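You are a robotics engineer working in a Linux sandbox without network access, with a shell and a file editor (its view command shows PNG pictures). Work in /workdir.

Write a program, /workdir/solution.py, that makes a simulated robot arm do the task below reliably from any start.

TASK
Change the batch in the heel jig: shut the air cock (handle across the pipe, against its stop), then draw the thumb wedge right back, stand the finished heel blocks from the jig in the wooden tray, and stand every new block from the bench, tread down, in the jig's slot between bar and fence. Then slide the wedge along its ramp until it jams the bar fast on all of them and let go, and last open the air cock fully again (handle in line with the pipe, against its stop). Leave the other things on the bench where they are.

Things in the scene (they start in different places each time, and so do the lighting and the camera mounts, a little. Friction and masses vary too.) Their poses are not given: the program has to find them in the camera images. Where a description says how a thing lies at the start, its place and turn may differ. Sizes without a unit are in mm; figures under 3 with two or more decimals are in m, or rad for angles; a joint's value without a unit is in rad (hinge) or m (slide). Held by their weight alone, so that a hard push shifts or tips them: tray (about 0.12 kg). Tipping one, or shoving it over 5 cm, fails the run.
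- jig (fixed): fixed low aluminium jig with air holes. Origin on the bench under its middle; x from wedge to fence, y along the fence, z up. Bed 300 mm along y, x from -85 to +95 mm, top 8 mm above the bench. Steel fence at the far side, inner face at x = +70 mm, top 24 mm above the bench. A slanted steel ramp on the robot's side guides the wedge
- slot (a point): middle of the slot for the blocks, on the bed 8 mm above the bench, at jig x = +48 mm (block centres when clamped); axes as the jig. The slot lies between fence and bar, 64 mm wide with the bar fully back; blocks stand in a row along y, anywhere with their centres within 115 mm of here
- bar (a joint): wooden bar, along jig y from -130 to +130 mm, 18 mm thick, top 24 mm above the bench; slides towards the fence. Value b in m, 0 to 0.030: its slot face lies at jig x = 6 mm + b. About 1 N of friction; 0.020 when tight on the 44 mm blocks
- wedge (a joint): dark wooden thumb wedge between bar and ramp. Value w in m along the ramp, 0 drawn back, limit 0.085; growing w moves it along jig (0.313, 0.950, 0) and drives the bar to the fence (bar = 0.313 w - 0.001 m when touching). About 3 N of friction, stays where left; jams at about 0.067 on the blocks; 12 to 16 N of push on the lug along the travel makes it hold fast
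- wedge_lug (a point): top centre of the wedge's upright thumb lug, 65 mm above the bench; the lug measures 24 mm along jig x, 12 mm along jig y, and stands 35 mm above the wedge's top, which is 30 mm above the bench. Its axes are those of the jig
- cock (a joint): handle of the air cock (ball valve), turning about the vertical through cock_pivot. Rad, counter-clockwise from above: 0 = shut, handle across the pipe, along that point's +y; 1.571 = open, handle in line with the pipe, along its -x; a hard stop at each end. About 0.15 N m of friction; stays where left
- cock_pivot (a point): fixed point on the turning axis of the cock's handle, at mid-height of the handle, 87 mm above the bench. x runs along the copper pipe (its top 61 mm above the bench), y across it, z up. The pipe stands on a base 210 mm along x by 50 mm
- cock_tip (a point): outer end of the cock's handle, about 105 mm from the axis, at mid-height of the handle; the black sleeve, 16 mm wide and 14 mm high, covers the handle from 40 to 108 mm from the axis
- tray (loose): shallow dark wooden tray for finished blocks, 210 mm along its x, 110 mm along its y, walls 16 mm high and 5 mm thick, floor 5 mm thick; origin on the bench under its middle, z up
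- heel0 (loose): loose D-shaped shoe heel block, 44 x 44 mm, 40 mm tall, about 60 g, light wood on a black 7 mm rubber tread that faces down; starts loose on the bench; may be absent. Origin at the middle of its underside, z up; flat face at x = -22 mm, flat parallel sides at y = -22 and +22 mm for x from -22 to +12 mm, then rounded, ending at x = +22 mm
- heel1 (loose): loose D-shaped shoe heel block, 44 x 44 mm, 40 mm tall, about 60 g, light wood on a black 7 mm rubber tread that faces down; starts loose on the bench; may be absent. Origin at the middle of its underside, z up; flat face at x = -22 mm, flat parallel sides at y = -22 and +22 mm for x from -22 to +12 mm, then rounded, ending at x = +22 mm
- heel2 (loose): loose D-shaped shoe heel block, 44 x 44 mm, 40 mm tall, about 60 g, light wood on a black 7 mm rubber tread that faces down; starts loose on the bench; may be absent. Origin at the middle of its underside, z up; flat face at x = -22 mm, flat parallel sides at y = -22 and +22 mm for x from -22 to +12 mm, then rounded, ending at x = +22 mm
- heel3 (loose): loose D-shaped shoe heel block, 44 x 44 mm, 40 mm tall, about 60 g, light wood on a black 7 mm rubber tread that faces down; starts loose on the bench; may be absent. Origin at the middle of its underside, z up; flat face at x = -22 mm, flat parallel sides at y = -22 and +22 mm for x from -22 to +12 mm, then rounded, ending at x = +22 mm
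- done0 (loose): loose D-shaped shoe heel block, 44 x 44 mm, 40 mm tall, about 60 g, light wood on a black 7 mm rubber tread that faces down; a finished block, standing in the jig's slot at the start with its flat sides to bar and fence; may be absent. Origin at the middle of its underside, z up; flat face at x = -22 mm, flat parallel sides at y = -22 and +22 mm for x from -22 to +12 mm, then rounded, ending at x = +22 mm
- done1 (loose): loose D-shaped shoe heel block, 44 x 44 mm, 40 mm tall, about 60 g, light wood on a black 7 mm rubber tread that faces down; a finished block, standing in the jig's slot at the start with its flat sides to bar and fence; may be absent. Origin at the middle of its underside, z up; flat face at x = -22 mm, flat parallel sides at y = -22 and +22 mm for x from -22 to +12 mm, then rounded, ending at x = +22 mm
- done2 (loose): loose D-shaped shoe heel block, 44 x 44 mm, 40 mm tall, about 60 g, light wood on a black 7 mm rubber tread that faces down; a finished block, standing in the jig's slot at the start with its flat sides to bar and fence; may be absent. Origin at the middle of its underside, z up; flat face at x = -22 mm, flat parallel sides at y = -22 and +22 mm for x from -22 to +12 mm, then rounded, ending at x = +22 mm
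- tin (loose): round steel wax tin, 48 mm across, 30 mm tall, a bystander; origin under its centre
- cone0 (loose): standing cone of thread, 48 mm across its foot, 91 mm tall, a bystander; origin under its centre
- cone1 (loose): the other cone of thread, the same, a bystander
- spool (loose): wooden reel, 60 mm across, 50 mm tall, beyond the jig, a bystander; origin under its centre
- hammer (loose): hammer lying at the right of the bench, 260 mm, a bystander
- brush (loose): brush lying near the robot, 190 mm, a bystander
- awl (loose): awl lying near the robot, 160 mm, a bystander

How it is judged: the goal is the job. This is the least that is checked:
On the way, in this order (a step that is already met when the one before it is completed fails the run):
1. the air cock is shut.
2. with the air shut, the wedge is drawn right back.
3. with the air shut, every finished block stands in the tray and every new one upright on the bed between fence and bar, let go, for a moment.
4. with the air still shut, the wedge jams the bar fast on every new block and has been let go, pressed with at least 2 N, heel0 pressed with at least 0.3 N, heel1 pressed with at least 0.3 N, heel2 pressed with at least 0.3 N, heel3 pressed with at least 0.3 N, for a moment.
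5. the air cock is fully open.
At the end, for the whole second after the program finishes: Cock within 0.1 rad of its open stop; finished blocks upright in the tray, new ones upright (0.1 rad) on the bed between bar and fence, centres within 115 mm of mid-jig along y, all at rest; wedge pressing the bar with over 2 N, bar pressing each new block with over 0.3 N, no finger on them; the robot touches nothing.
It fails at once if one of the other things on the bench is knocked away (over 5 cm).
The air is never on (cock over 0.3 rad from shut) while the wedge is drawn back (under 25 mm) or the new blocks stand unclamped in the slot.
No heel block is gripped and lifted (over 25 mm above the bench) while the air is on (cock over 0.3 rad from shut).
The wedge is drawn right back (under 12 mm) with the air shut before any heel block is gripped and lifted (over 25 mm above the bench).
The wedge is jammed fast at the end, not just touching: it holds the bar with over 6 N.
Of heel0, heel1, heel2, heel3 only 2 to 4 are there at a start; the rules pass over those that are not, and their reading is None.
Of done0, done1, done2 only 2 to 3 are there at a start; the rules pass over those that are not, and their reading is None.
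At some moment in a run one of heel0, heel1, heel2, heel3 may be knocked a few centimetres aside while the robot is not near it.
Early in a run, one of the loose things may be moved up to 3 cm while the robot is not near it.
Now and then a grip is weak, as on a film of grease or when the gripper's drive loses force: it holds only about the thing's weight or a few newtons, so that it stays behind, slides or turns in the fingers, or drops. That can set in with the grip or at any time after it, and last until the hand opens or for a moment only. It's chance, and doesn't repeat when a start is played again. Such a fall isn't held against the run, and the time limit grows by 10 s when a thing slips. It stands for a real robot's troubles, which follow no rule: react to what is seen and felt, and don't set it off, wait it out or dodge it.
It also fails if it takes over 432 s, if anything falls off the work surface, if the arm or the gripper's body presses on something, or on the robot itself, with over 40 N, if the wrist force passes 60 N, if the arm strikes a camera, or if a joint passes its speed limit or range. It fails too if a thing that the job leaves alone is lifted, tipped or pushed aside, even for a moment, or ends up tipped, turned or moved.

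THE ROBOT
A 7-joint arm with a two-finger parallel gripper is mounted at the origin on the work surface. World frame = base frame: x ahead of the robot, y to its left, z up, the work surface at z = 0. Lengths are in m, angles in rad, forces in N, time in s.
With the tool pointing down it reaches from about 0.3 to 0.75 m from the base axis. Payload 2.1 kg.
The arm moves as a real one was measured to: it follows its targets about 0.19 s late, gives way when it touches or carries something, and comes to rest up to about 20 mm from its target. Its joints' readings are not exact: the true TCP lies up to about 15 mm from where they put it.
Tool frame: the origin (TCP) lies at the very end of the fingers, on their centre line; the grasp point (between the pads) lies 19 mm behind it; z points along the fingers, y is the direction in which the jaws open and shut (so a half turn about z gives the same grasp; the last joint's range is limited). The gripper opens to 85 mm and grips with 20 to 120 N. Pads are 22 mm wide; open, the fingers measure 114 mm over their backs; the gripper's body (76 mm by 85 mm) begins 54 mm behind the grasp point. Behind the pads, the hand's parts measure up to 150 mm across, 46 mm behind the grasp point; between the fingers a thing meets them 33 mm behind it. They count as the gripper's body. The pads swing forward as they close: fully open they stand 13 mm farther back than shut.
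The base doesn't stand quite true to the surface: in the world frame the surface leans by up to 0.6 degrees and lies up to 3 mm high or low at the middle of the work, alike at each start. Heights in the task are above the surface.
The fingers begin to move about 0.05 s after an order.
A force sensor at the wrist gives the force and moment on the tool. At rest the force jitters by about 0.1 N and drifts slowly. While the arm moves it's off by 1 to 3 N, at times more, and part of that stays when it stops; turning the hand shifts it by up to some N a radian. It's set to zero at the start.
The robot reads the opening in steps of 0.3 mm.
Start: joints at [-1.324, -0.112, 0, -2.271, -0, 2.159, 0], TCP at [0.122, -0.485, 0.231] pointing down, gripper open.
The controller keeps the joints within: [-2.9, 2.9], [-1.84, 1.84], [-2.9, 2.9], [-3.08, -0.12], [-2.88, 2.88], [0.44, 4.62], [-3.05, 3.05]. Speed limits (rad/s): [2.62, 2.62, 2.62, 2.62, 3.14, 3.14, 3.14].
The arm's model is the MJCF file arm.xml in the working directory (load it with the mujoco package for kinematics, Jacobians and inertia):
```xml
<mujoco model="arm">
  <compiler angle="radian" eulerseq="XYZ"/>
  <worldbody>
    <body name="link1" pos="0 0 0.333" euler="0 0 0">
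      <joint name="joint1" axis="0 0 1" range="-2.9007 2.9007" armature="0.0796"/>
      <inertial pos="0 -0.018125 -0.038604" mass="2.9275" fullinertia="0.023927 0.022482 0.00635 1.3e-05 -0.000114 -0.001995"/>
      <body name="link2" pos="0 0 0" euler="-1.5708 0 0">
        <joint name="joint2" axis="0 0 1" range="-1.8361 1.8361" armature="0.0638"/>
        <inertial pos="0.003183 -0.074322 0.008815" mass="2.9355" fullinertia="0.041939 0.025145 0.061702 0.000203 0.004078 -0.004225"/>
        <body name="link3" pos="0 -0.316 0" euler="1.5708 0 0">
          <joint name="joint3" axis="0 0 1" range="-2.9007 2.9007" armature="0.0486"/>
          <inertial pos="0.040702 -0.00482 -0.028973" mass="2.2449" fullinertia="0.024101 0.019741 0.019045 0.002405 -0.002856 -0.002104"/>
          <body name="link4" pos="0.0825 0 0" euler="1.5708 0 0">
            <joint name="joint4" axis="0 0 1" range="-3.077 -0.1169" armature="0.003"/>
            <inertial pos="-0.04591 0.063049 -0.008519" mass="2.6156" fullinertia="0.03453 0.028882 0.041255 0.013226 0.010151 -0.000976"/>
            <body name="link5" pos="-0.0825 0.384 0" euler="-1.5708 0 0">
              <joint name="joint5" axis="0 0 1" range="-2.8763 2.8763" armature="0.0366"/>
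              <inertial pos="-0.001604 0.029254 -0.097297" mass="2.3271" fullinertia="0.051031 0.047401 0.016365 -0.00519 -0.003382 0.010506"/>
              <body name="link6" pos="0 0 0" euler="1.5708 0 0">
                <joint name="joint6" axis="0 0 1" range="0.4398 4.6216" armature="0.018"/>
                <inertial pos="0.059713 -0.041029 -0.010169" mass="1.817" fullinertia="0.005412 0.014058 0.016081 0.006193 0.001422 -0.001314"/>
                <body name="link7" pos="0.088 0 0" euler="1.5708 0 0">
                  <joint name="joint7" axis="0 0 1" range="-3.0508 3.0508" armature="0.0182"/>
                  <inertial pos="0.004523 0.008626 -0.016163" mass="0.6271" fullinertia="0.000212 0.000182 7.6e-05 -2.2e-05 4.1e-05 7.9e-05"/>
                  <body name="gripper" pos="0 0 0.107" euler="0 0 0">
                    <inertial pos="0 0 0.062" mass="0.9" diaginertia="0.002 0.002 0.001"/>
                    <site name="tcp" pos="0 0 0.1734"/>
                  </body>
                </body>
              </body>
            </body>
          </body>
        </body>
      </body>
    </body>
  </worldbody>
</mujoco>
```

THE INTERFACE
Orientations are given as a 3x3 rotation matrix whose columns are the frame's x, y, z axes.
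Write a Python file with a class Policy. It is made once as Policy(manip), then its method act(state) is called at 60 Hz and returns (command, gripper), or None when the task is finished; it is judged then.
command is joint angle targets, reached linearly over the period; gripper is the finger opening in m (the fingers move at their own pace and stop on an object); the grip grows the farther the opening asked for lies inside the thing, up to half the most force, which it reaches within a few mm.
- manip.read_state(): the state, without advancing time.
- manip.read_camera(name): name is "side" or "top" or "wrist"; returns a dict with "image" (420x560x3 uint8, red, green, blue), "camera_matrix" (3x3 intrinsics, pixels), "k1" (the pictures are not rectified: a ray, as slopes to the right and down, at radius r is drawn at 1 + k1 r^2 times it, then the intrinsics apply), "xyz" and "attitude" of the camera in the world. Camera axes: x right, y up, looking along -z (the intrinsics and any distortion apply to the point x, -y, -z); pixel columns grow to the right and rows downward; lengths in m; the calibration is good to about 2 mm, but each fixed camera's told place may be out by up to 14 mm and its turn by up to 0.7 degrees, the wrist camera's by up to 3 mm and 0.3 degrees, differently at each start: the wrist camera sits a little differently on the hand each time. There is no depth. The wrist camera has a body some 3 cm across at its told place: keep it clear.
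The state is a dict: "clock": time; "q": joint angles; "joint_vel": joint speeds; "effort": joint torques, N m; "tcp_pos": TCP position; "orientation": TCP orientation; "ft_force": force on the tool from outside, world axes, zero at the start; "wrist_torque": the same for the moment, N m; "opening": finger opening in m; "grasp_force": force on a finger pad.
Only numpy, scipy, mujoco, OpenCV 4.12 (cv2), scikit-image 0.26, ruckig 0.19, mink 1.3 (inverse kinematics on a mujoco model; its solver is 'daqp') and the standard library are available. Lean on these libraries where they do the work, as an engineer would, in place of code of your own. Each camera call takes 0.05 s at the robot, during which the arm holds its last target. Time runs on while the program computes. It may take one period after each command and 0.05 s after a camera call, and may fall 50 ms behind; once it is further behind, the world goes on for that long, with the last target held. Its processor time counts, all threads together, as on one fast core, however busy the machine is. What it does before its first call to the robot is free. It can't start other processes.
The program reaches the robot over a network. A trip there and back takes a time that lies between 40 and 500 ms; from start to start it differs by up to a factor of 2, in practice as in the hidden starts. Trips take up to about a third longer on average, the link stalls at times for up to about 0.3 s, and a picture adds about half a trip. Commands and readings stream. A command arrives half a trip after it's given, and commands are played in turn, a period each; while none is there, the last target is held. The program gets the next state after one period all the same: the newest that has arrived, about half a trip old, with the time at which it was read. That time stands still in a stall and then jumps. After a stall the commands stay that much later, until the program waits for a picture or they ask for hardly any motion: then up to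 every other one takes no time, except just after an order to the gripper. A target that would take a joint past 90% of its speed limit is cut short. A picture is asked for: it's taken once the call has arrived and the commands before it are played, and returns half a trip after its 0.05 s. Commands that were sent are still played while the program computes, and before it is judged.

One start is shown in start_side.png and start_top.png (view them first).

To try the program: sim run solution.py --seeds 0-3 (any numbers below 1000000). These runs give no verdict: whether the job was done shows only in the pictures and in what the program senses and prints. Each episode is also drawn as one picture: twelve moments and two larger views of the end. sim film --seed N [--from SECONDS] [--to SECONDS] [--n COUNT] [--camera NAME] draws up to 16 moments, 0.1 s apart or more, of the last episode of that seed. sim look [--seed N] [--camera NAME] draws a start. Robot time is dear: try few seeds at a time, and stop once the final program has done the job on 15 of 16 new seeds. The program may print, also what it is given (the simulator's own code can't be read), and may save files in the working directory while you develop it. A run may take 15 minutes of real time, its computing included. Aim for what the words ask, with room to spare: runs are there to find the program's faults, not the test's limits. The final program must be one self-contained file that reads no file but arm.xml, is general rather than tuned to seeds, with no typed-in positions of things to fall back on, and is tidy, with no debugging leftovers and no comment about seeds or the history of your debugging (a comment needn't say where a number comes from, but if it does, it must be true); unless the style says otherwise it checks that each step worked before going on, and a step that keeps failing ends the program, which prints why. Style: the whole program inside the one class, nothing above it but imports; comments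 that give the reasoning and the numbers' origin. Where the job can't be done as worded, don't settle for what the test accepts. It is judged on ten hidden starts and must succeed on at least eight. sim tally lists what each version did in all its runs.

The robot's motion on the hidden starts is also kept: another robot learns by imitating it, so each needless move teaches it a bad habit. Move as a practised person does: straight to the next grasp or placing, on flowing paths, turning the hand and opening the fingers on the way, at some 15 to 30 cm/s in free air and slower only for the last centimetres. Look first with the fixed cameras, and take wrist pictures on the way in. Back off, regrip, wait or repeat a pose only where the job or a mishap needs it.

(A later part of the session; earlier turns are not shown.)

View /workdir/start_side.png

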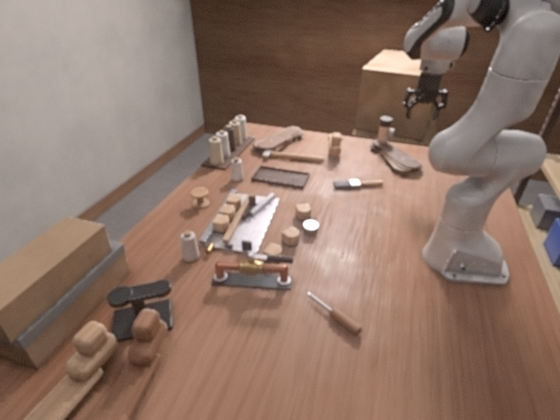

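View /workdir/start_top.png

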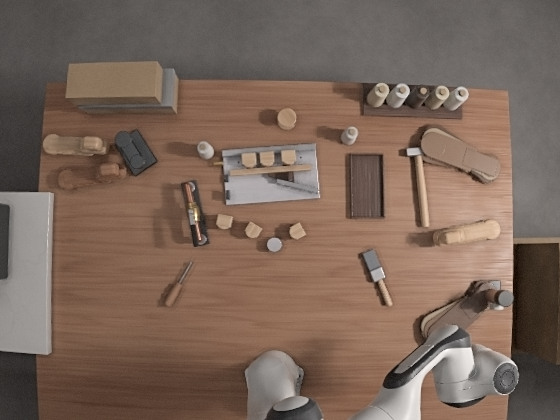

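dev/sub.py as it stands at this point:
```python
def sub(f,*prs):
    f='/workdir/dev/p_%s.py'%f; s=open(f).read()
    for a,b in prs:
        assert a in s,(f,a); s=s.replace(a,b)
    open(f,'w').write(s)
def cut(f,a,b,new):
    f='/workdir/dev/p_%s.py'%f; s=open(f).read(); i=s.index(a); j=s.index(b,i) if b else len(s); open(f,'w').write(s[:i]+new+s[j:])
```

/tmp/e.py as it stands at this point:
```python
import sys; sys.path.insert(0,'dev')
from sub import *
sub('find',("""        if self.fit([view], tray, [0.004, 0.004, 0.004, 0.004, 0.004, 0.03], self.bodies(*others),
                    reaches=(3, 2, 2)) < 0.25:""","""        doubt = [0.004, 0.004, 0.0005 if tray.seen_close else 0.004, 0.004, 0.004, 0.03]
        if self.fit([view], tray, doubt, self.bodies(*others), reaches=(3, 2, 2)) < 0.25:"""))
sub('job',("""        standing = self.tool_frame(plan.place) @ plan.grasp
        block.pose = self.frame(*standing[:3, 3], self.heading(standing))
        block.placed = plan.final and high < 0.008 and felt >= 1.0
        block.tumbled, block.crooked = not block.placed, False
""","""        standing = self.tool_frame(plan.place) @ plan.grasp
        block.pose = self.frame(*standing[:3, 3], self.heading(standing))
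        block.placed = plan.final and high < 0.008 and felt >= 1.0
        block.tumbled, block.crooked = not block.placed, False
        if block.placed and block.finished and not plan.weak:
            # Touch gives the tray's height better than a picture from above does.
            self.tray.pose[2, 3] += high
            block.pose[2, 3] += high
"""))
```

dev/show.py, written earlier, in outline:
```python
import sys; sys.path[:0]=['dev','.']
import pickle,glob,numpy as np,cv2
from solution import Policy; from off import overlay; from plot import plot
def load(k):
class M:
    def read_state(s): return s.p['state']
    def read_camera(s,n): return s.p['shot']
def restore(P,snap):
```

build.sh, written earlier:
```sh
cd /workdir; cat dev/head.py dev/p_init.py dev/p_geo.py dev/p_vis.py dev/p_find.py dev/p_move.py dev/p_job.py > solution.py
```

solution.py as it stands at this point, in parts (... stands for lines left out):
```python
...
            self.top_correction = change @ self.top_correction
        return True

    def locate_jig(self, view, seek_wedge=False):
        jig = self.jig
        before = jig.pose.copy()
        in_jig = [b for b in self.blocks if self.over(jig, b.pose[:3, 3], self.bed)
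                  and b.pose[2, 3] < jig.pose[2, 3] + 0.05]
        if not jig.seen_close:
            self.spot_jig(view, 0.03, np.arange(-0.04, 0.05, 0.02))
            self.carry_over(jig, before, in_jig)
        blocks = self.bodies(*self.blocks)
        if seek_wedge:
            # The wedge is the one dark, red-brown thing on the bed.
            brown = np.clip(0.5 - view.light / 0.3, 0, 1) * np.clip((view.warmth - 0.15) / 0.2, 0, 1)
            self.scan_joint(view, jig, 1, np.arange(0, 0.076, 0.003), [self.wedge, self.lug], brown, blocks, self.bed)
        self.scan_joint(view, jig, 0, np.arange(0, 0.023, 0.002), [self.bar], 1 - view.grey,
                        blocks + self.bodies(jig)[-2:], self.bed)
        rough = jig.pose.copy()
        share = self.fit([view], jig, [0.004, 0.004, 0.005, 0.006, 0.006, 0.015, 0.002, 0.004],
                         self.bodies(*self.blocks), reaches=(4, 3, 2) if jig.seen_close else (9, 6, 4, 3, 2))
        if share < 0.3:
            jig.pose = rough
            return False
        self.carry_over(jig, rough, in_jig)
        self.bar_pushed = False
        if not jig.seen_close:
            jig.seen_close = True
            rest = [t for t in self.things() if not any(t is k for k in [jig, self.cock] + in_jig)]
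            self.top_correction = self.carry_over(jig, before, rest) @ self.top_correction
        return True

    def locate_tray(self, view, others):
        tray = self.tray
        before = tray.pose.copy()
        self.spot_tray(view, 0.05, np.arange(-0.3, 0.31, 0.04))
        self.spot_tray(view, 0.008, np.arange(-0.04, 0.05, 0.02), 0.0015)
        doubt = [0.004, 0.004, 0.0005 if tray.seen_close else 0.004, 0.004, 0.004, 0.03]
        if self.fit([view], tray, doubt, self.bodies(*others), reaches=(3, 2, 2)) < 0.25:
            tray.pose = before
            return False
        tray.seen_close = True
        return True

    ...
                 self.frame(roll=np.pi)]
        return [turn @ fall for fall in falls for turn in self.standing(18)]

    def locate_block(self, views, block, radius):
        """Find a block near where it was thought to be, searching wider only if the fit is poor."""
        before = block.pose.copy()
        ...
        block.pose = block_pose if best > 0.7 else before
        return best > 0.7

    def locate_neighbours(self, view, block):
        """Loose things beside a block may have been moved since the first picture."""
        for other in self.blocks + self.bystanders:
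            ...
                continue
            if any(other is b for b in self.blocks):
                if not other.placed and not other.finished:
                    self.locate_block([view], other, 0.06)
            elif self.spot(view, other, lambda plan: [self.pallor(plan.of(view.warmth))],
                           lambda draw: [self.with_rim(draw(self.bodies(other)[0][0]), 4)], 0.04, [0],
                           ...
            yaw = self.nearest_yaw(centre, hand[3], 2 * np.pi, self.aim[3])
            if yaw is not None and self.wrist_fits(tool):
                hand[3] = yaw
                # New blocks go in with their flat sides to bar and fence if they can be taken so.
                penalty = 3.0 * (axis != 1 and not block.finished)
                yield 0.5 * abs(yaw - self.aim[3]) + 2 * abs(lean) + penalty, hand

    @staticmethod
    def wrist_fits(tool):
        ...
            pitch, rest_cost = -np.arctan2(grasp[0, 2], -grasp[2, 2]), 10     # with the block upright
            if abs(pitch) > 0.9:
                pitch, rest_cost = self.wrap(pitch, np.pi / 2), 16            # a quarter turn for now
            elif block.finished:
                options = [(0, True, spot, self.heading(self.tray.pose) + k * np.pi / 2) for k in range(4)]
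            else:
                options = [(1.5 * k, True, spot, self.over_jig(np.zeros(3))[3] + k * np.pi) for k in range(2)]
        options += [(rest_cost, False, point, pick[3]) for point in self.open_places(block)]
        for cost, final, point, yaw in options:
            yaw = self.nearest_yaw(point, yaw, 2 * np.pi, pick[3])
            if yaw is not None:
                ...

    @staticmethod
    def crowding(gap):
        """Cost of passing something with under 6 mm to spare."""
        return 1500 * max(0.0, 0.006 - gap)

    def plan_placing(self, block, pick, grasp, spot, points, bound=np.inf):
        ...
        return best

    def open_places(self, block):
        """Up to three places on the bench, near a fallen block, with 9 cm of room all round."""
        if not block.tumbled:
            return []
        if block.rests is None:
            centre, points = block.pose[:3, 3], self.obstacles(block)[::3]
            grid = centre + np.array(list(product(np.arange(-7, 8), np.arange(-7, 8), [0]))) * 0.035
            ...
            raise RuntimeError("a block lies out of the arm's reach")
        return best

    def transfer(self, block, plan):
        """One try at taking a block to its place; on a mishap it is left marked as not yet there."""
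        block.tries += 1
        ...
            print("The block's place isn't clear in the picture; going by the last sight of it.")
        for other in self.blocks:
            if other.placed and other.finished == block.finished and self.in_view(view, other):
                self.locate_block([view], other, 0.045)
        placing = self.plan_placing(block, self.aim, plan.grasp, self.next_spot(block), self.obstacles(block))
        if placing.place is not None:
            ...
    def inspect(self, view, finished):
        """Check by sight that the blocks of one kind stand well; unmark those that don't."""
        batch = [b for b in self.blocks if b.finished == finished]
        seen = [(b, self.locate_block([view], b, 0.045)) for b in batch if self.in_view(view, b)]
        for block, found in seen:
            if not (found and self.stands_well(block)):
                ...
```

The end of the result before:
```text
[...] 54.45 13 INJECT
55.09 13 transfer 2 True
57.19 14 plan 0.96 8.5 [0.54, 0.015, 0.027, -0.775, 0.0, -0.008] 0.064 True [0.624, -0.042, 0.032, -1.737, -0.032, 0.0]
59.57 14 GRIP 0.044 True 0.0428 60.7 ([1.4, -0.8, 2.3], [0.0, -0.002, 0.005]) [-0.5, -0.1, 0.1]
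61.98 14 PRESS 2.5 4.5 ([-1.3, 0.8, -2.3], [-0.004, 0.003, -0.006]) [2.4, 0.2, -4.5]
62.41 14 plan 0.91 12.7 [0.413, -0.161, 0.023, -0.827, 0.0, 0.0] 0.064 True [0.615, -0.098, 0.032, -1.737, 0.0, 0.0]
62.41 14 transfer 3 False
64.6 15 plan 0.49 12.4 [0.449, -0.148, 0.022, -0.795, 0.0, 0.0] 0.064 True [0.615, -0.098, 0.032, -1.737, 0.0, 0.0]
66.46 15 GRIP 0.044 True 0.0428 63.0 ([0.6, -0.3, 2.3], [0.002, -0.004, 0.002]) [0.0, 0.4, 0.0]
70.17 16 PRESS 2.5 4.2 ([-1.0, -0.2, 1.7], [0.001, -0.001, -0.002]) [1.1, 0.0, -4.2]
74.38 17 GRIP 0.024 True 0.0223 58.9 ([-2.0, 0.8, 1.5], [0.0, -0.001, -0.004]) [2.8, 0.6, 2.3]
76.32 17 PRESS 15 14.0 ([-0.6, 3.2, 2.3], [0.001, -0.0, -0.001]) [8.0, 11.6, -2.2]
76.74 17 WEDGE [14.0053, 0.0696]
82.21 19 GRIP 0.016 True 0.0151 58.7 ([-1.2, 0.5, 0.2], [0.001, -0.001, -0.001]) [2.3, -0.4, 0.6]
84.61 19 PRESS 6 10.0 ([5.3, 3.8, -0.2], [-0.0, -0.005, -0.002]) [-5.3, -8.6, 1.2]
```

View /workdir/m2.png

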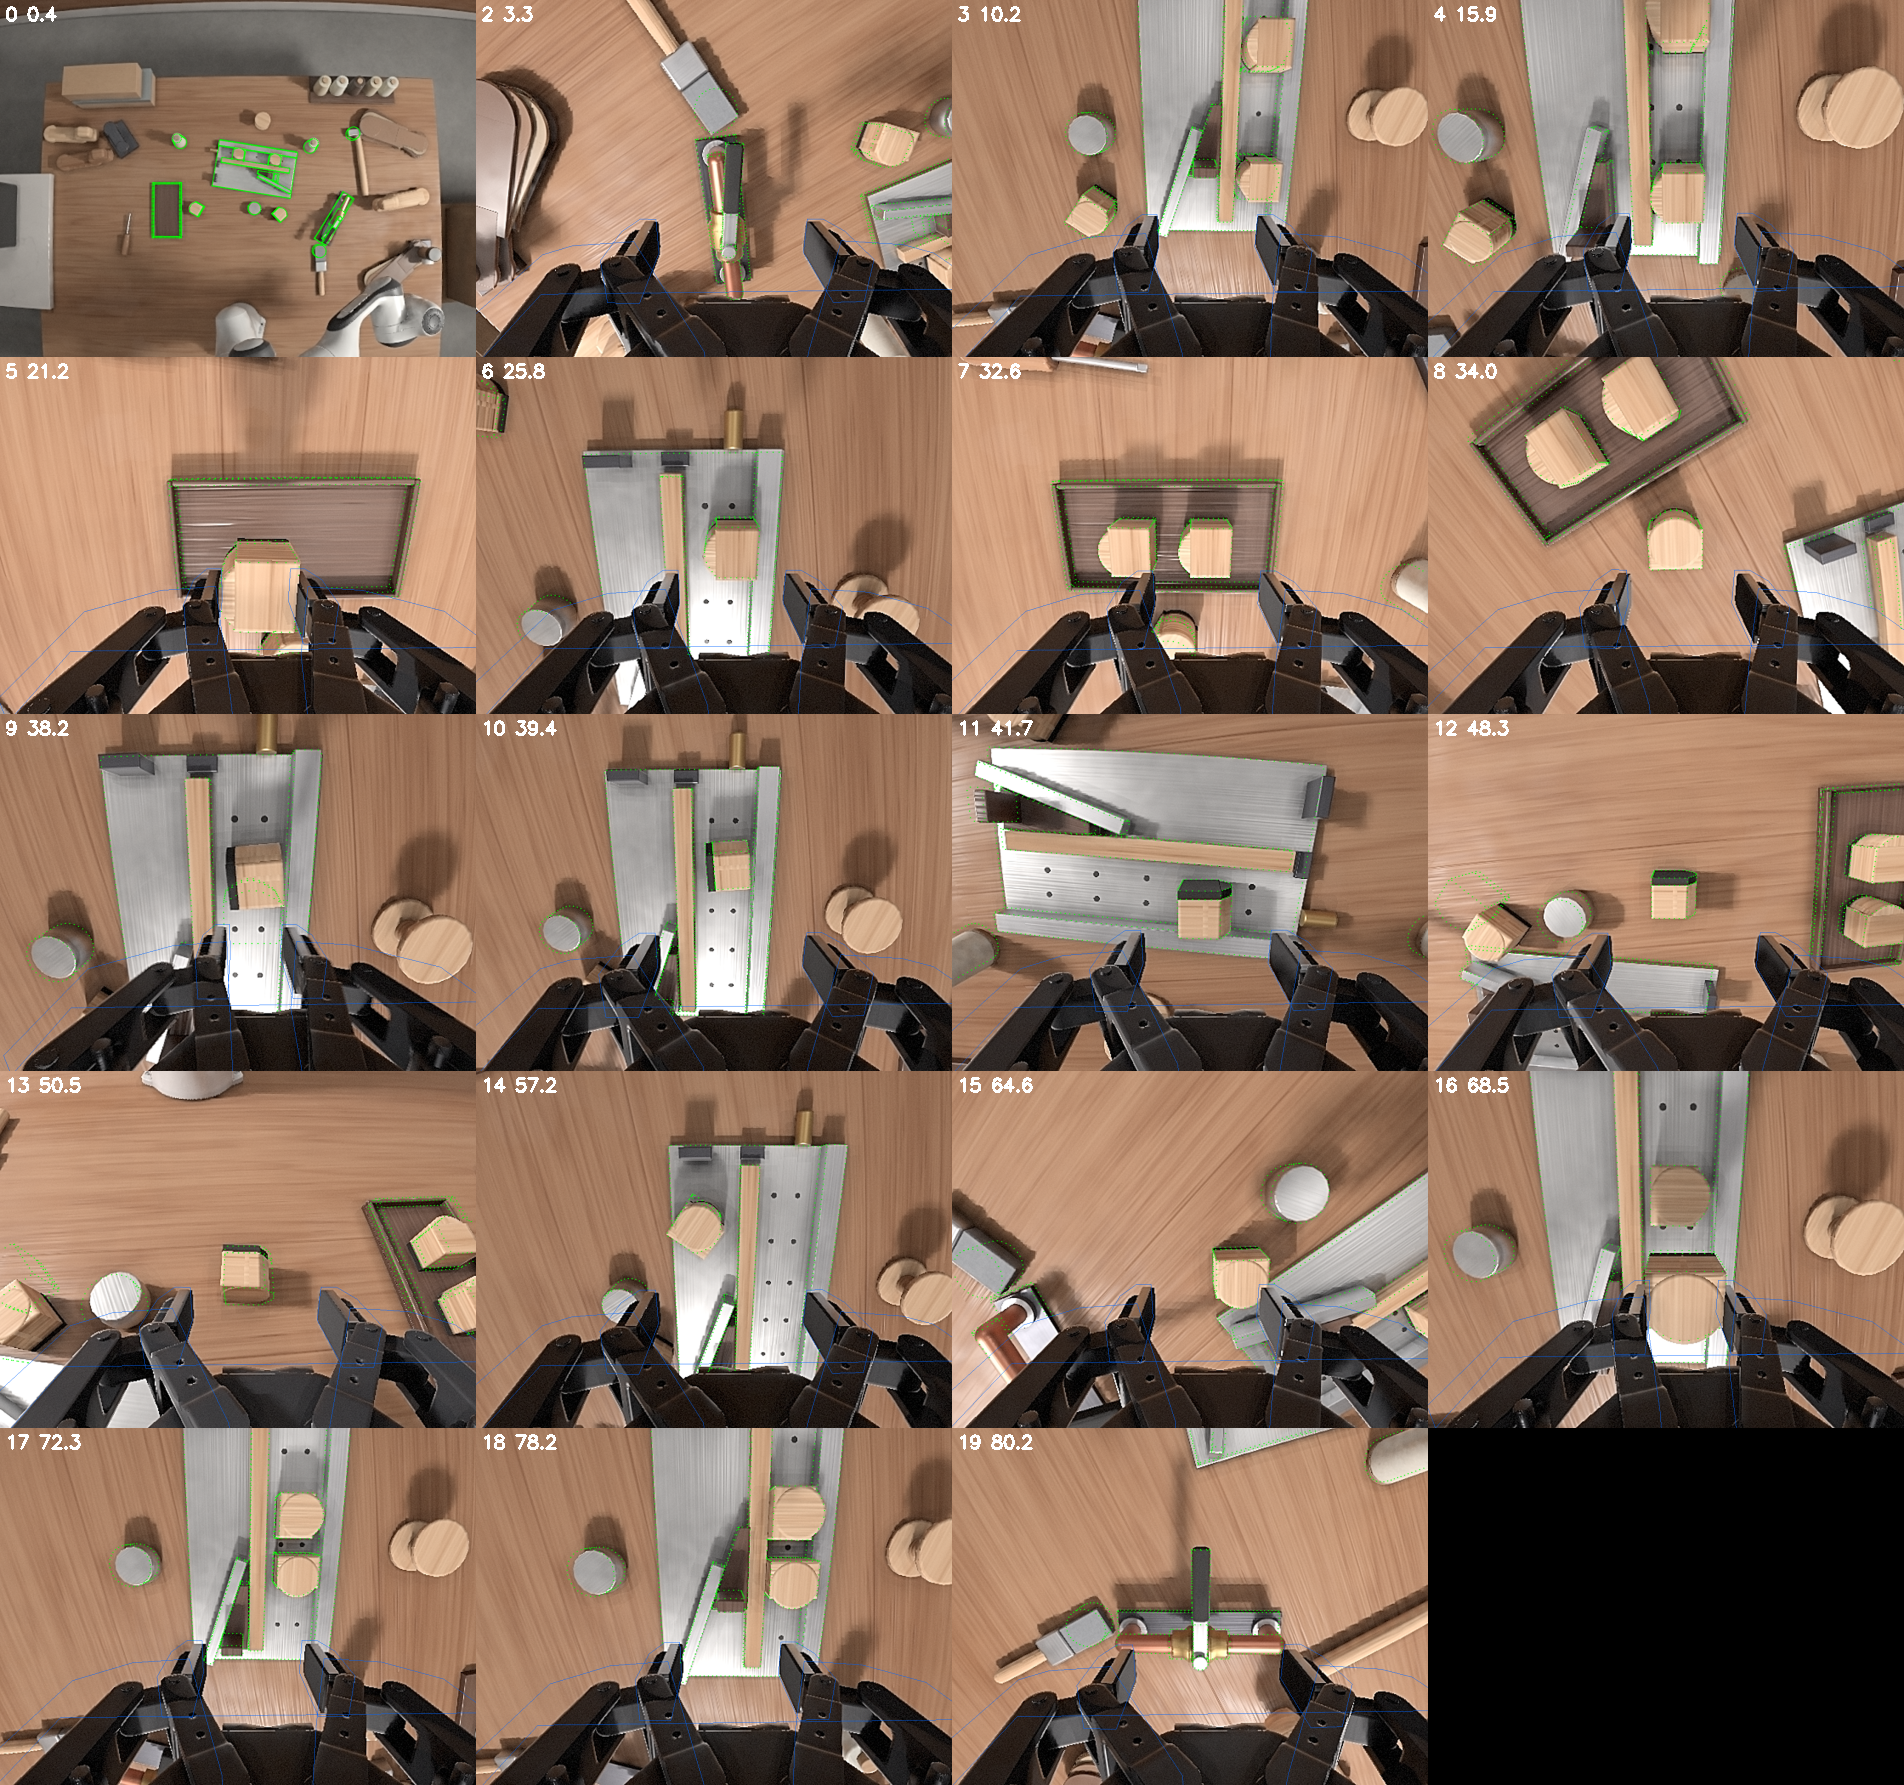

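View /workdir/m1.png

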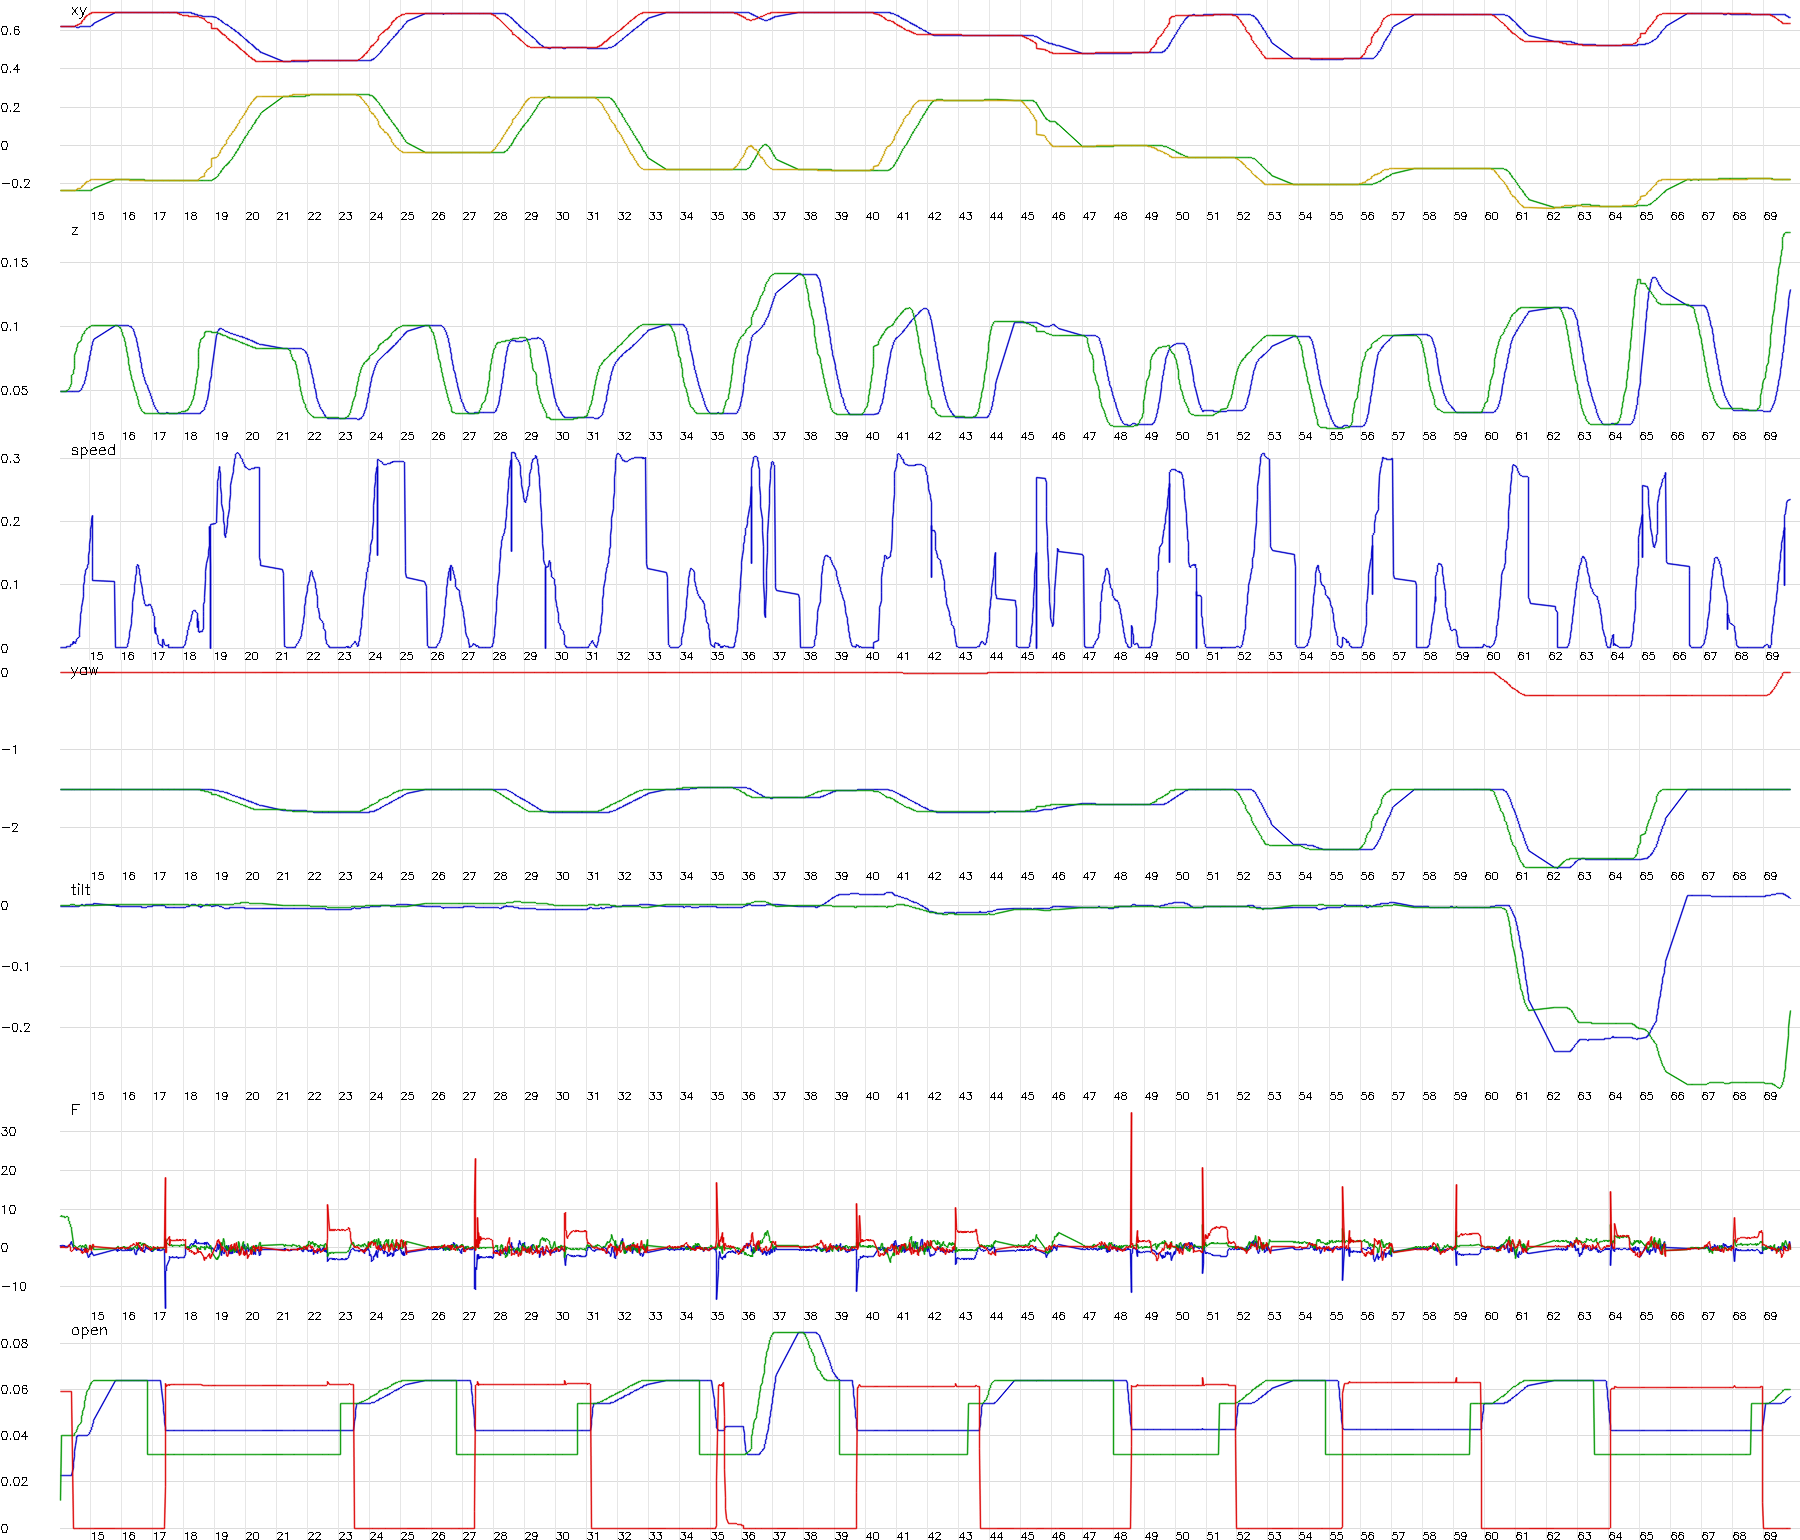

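```bash
cd /workdir && cat > /tmp/e.py <<'E'
import sys; sys.path.insert(0,'dev')
from sub import *
# jig: widen the search when the narrow fit is poor
cut('find','    def locate_jig(','    def locate_tray(','''    def locate_jig(self, view, seek_wedge=False):
        jig = self.jig
        before = jig.pose.copy()
        in_jig = [b for b in self.blocks if self.over(jig, b.pose[:3, 3], self.bed)
                  and b.pose[2, 3] < jig.pose[2, 3] + 0.05]
        blocks = self.bodies(*self.blocks)
        tried = []
        # The joints' error changes with the hand's lean, so even a known jig may need a wide search.
        for wide in (False, True) if jig.seen_close else (True,):
            jig.pose = before
            if wide:
                self.spot_jig(view, 0.03, np.arange(-0.04, 0.05, 0.02))
            shift = jig.pose @ np.linalg.inv(before)
            beside = [(part, shift @ pose) for part, pose in blocks]
            if seek_wedge:
                # The wedge is the one dark, red-brown thing on the bed.
                brown = np.clip(0.5 - view.light / 0.3, 0, 1) * np.clip((view.warmth - 0.15) / 0.2, 0, 1)
                self.scan_joint(view, jig, 1, np.arange(0, 0.076, 0.003), [self.wedge, self.lug],
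                                brown, beside, self.bed)
            self.scan_joint(view, jig, 0, np.arange(0, 0.023, 0.002), [self.bar],
                            1 - view.grey, beside + self.bodies(jig)[-2:], self.bed)
            share = self.fit([view], jig, [0.004, 0.004, 0.005, 0.006, 0.006, 0.015, 0.002, 0.004],
                             beside, reaches=(9, 6, 4, 3, 2) if wide else (4, 3, 2))
            tried.append((share, jig.pose, jig.joints.copy()))
            if share > 0.5:
                break
        share, jig.pose, jig.joints = max(tried, key=lambda entry: entry[0])
        if share < 0.3:
            jig.pose = before
            return False
        self.carry_over(jig, before, in_jig)
        self.bar_pushed = False
        if not jig.seen_close:
            jig.seen_close = True
            rest = [t for t in self.things() if not any(t is k for k in [jig, self.cock] + in_jig)]
            self.top_correction = self.carry_over(jig, before, rest) @ self.top_correction
        return True

''')
cut('find','    def locate_block(','    def locate_neighbours(','''    def locate_block(self, view, block, radius):
        """Find a block near where it was thought to be, searching wider only if the fit is poor.

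        Returns how well edges and colours match: 0 if it isn't found, about 1 for a clear sight.
        """
        before = block.pose.copy()
        others = self.bodies(*(t for t in self.things() if t is not block))
        tilt, lift = (0.25, 0.008) if block.tumbled else (1e-5, 0.003)
        searches = [(self.standing(4, self.heading(before)), 0.015, 4), (self.standing(30), radius, 4)]
        if block.tumbled:
            searches = [searches[1], (self.lying(), radius, 7)]
        best, best_pose = 0.0, before
        for attitudes, within, count in searches:
            block.pose, starts = before, []
            for score, pose in self.rank_block(view, block, within, attitudes):
                if score < 0.25 or len(starts) == count:
                    break
                if any(np.trace(pose[:3, :3].T @ start) > 2.6 for start in starts):
                    continue
                starts.append(pose[:3, :3])
                # Slide it along the line of sight until it stands on what lies beneath.
                ray = pose[:3, 3] - view.pose[:3, 3]
                bottom = min(self.apply(pose, part.corners)[:, 2].min() for part in (self.wood, self.tread))
                pose[:3, 3] += ray * (self.floor(pose[:3, 3]) - bottom) / ray[2]
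                block.pose = pose
                share = self.fit([view], block, [0.004, 0.004, lift, tilt, tilt, 0.12], others, reaches=(5, 3, 2))
                if share + 0.5 * score > best:
                    best, best_pose = share + 0.5 * score, block.pose
            if best > 1.0 and not block.tumbled:
                break
        block.pose = best_pose if best > 0.7 else before
        return best if best > 0.7 else 0.0

    def refine_block(self, view, block):
        """Shift a block of known attitude to where a picture from the side shows it."""
        before = block.pose.copy()
        block.pose = self.rank_block(view, block, 0.025, [before])[0][1]
        others = self.bodies(*(t for t in self.things() if t is not block))
        if self.fit([view], block, [0.006] * 3 + [0.05] * 3, others, reaches=(10, 7, 5, 3, 2)) < 0.35:
            block.pose = before
        return block.pose[:3, 3] - before[:3, 3]

''')
sub('find',("self.locate_block([view], other, 0.06)","self.locate_block(view, other, 0.06)"))
sub('job',
("self.locate_block([view], other, 0.045)","self.locate_block(view, other, 0.045)"),
("self.locate_block([view], b, 0.045)","self.locate_block(view, b, 0.045)"),
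("""                # New blocks go in with their flat sides to bar and fence if they can be taken so.
                penalty = 3.0 * (axis != 1 and not block.finished)
                yield 0.5 * abs(yaw - self.aim[3]) + 2 * abs(lean) + penalty, hand
""","""                # New blocks go in with their flat sides to bar and fence if they can be taken so.
                penalty = 1.6 * (axis != 1 and not block.finished)
                yield 0.5 * abs(yaw - self.aim[3]) + 2 * abs(lean) + 3 * lean ** 2 + penalty, hand
"""),
("""            elif block.finished:
                options = [(0, True, spot, self.heading(self.tray.pose) + k * np.pi / 2) for k in range(4)]
            else:
                options = [(1.5 * k, True, spot, self.over_jig(np.zeros(3))[3] + k * np.pi) for k in range(2)]
        options += [(rest_cost, False, point, pick[3]) for point in self.open_places(block)]
""","""            elif abs(pitch) < 0.6 and block.finished:
                options = [(0, True, spot, self.heading(self.tray.pose) + k * np.pi / 2) for k in range(4)]
            elif abs(pitch) < 0.6:
                options = [(1.5 * k, True, spot, self.over_jig(np.zeros(3))[3] + k * np.pi) for k in range(2)]
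        # A hand that leans far is too unsure of its place for slot or tray; the block is then
        # stood on the bench and taken again from above.
        if not options or abs(pitch) > 0.2:
            options += [(rest_cost, False, point, pick[3]) for point in self.open_places(block)]
"""),
('''        """Cost of passing something with under 6 mm to spare."""
        return 1500 * max(0.0, 0.006 - gap)''','''        """Cost of passing something with under 6 mm to spare; touching it is the last resort."""
        return 1500 * max(0.0, 0.006 - gap) + 30 * (gap < 0)'''),
('''        """Up to three places on the bench, near a fallen block, with 9 cm of room all round."""
        if not block.tumbled:
            return []
''','''        """The three nearest places on the bench with 9 cm of room all round, or else the most."""
'''),
)
cut('job','    def transfer(','    def lift(','''    def sight_block(self, block, plan):
        """Look at a block from the way in to its grip; return the view, or None if it isn't there."""
        yield from self.travel(self.raised(plan.gate, 0.04), plan.opening)
        view = yield from self.stop_and_look()
        if self.over(self.jig, block.pose[:3, 3], self.bed):
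            self.locate_jig(view)
        return view if self.locate_block(view, block, 0.07) else None

    def sight_fallen(self, block):
        """Look down on a block that may lie any way up, from other sides too if the sight is unclear."""
        block.tumbled = True
        for attempt in range(self.TRIES):
            centre = block.pose[:3, 3].copy()
            inwards = np.sign(np.arctan2(centre[1], centre[0]) - self.aim[3])
            yield from self.travel(np.r_[centre + 0.11 * self.UP, self.aim[3] + 0.7 * inwards * (attempt > 0), 0, 0], 0.085)
            view = yield from self.stop_and_look()
            match = self.locate_block(view, block, 0.1)
            if not match:
                yield from self.search(block)
            elif match > 0.98 - 0.1 * attempt and np.linalg.norm(block.pose[:3, 3] - centre) < 0.05:
                if block.pose[2, 2] > np.cos(0.13):
                    block.pose = self.frame(*block.pose[:3, 3], self.heading(block.pose))
                return view
        raise RuntimeError("can't make out how a fallen block lies")

    def transfer(self, block, plan):
        """One try at taking a block to its place; on a mishap it is left marked as not yet there."""
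        block.tries += 1
        if block.tries > 2 * self.TRIES:
            raise RuntimeError("a block can't be brought to its place")
        view = None if block.tumbled else (yield from self.sight_block(block, plan))
        view = view or (yield from self.sight_fallen(block))
        if not block.crooked and self.stands_well(block):
            block.placed, block.tumbled = True, False
            return
        self.locate_neighbours(view, block)
        plan = self.plan_transfer(block)
        if plan.gap < -0.002:
            raise RuntimeError("there is no room for the fingers at a block")
        if np.abs(plan.gate[4:] - self.aim[4:6]).max() > 0.4:
            # Leaning the hand this far changes the joints' error by several mm: look once more.
            yield from self.travel(self.raised(plan.gate, 0.04), 0.075)
            shift = np.r_[self.refine_block((yield from self.stop_and_look()), block), 0, 0, 0]
            plan.pick, plan.gate = plan.pick + shift, plan.gate + shift
        if np.linalg.norm(plan.gate[:2] - self.aim[:2]) > 0.02 or abs(plan.gate[3] - self.aim[3]) > 0.4:
            yield from self.travel(self.raised(plan.gate, 0.02), plan.opening)
        yield from self.glide(plan.gate, self.NEAR, plan.opening)
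        yield from self.glide(plan.pick, 0.09)
        width = 0.040 if abs(plan.grasp[1, 2]) > 0.5 else 0.044
        if not (yield from self.grip(width)):
            print("The grip on a block isn't firm; looking again.")
            block.tumbled |= not self.holds(width)
            yield from self.let_go(plan.opening, plan.gate[:3] - plan.pick[:3])
            return
        # The jaws have centred the block; along and down the pads it is where the hand came to rest.
        plan.grasp[[0, 2], 3] = self.apply(np.linalg.inv(self.tool_pose()), block.pose[:3, 3])[[0, 2]]
        plan.weak = False

        def still_held():
            plan.weak |= not self.firm()
            return self.holds(width)
        try:
            self.watch = still_held
            yield from self.lift(block, plan)
            yield from self.put_down(block, plan)
        except InterruptedError:
            print("A block slipped out of the fingers; looking for it.")
            self.watch = None
            point = self.state["tcp_pos"]
            block.pose = self.frame(*point[:2], self.floor(point) + 0.02, self.heading(block.pose))
            block.tumbled = True
            self.aim[7:] = 0
            if self.aim[2] < plan.gate[2]:
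                yield from self.glide(np.r_[self.aim[:2], plan.gate[2], self.aim[3:6]])

''')
E
python /tmp/e.py && sh dev/build.sh; cat > dev/t7.py <<'E'
import sys; sys.path[:0]=['dev','.']
from show import *; import time
# replay fallen-block pictures
out=[]
for run,i in [(a.split(':')[0],int(a.split(':')[1])) for a in sys.argv[1:]]:
    log,pics,ev,by=load(run); P=Policy(M()); p=pics[i]; v=setup(P,p,'before',by)
    b=[b for b in P.blocks if b.tumbled][0]; t=time.time()
    h=P.hand_pose(P.tool_pose()); P.aim=np.r_[h,.085,0,0,0]
    if abs(h[4])>.4: print(run,i,'refine',P.refine_block(v,b).round(4))
    else:
        c=b.pose[:3,3].copy(); m=P.locate_block(v,b,0.1); P.locate_neighbours(v,b); t1=time.time(); pl=P.plan_transfer(b)
        print(run,i,'match %.2f'%m,'moved %.3f'%np.linalg.norm(b.pose[:3,3]-c),b.pose[2,:3].round(2),'t %.2f %.2f'%(t1-t,time.time()-t1),'plan',round(pl.cost,1),round(pl.gap*1e3,1),pl.pick.round(3),pl.final,pl.place.round(3))
    out.append(cv2.resize(overlay(P,v,p['shot']['image'],P.things(),2),None,fx=.55,fy=.55,interpolation=cv2.INTER_AREA))
out+=[out[0]*0]*(-len(out)%3); cv2.imwrite('m0.png',np.vstack([np.hstack(out[i:i+3]) for i in range(0,len(out),3)]))
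E
python dev/t7.py 249357:5 249357:6 249357:7 249417:10 249417:11 249417:12 249417:13 249417:14 247740:8
```

View /workdir/m0.png

```text
249357 5 match 0.78 moved 0.107 [-0.07 -0.01  1.  ] t 0.23 0.31 plan 3.3 4.3 [ 0.507 -0.203  0.021 -2.591  0.     0.074] True [ 0.387 -0.345  0.027 -3.128 -0.01   0.   ]
249357 6 match 1.11 moved 0.003 [ 1.    0.01 -0.05] t 0.24 0.54 plan 22.2 5.9 [ 0.51  -0.207  0.024 -2.529  0.     0.054] False [ 0.335 -0.172  0.019 -2.529 -0.01   0.   ]
249357 7 refine [-0.0256 -0.0047  0.0021]
249417 10 match 1.19 moved 0.031 [ 0.06  1.   -0.02] t 0.19 0.25 plan 18.4 14.7 [ 0.631 -0.014  0.028 -0.094  0.     0.064] False [ 0.421  0.055  0.018 -0.094 -0.018  0.   ]
249417 11 match 1.11 moved 0.003 [0.02 1.   0.02] t 0.16 0.20 plan 17.6 13.2 [ 0.633 -0.012  0.029 -0.081  0.     0.022] False [ 0.422  0.058  0.019 -0.081  0.022  0.   ]
249417 12 match 1.17 moved 0.003 [0.04 1.   0.03] t 0.16 0.07 plan 15.1 23.3 [ 0.428  0.057  0.018 -0.045  0.799  0.053] False [ 0.426  0.092  0.03  -0.045 -0.744  0.   ]
249417 13 refine [-0.0028 -0.0028 -0.003 ]
249417 14 match 1.02 moved 0.036 [-0.03 -0.    1.  ] t 0.18 0.01 plan 1.0 8.3 [ 0.54   0.014  0.025 -0.78   0.    -0.001] True [ 0.624 -0.044  0.03  -1.738 -0.033  0.   ]
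247740 8 match 1.13 moved 0.002 [-0.03 -0.02  1.  ] t 0.19 0.01 plan 0.2 7.3 [ 0.696 -0.131  0.031 -1.514  0.     0.031] True [ 0.578  0.237  0.03  -1.796 -0.019  0.   ]
```

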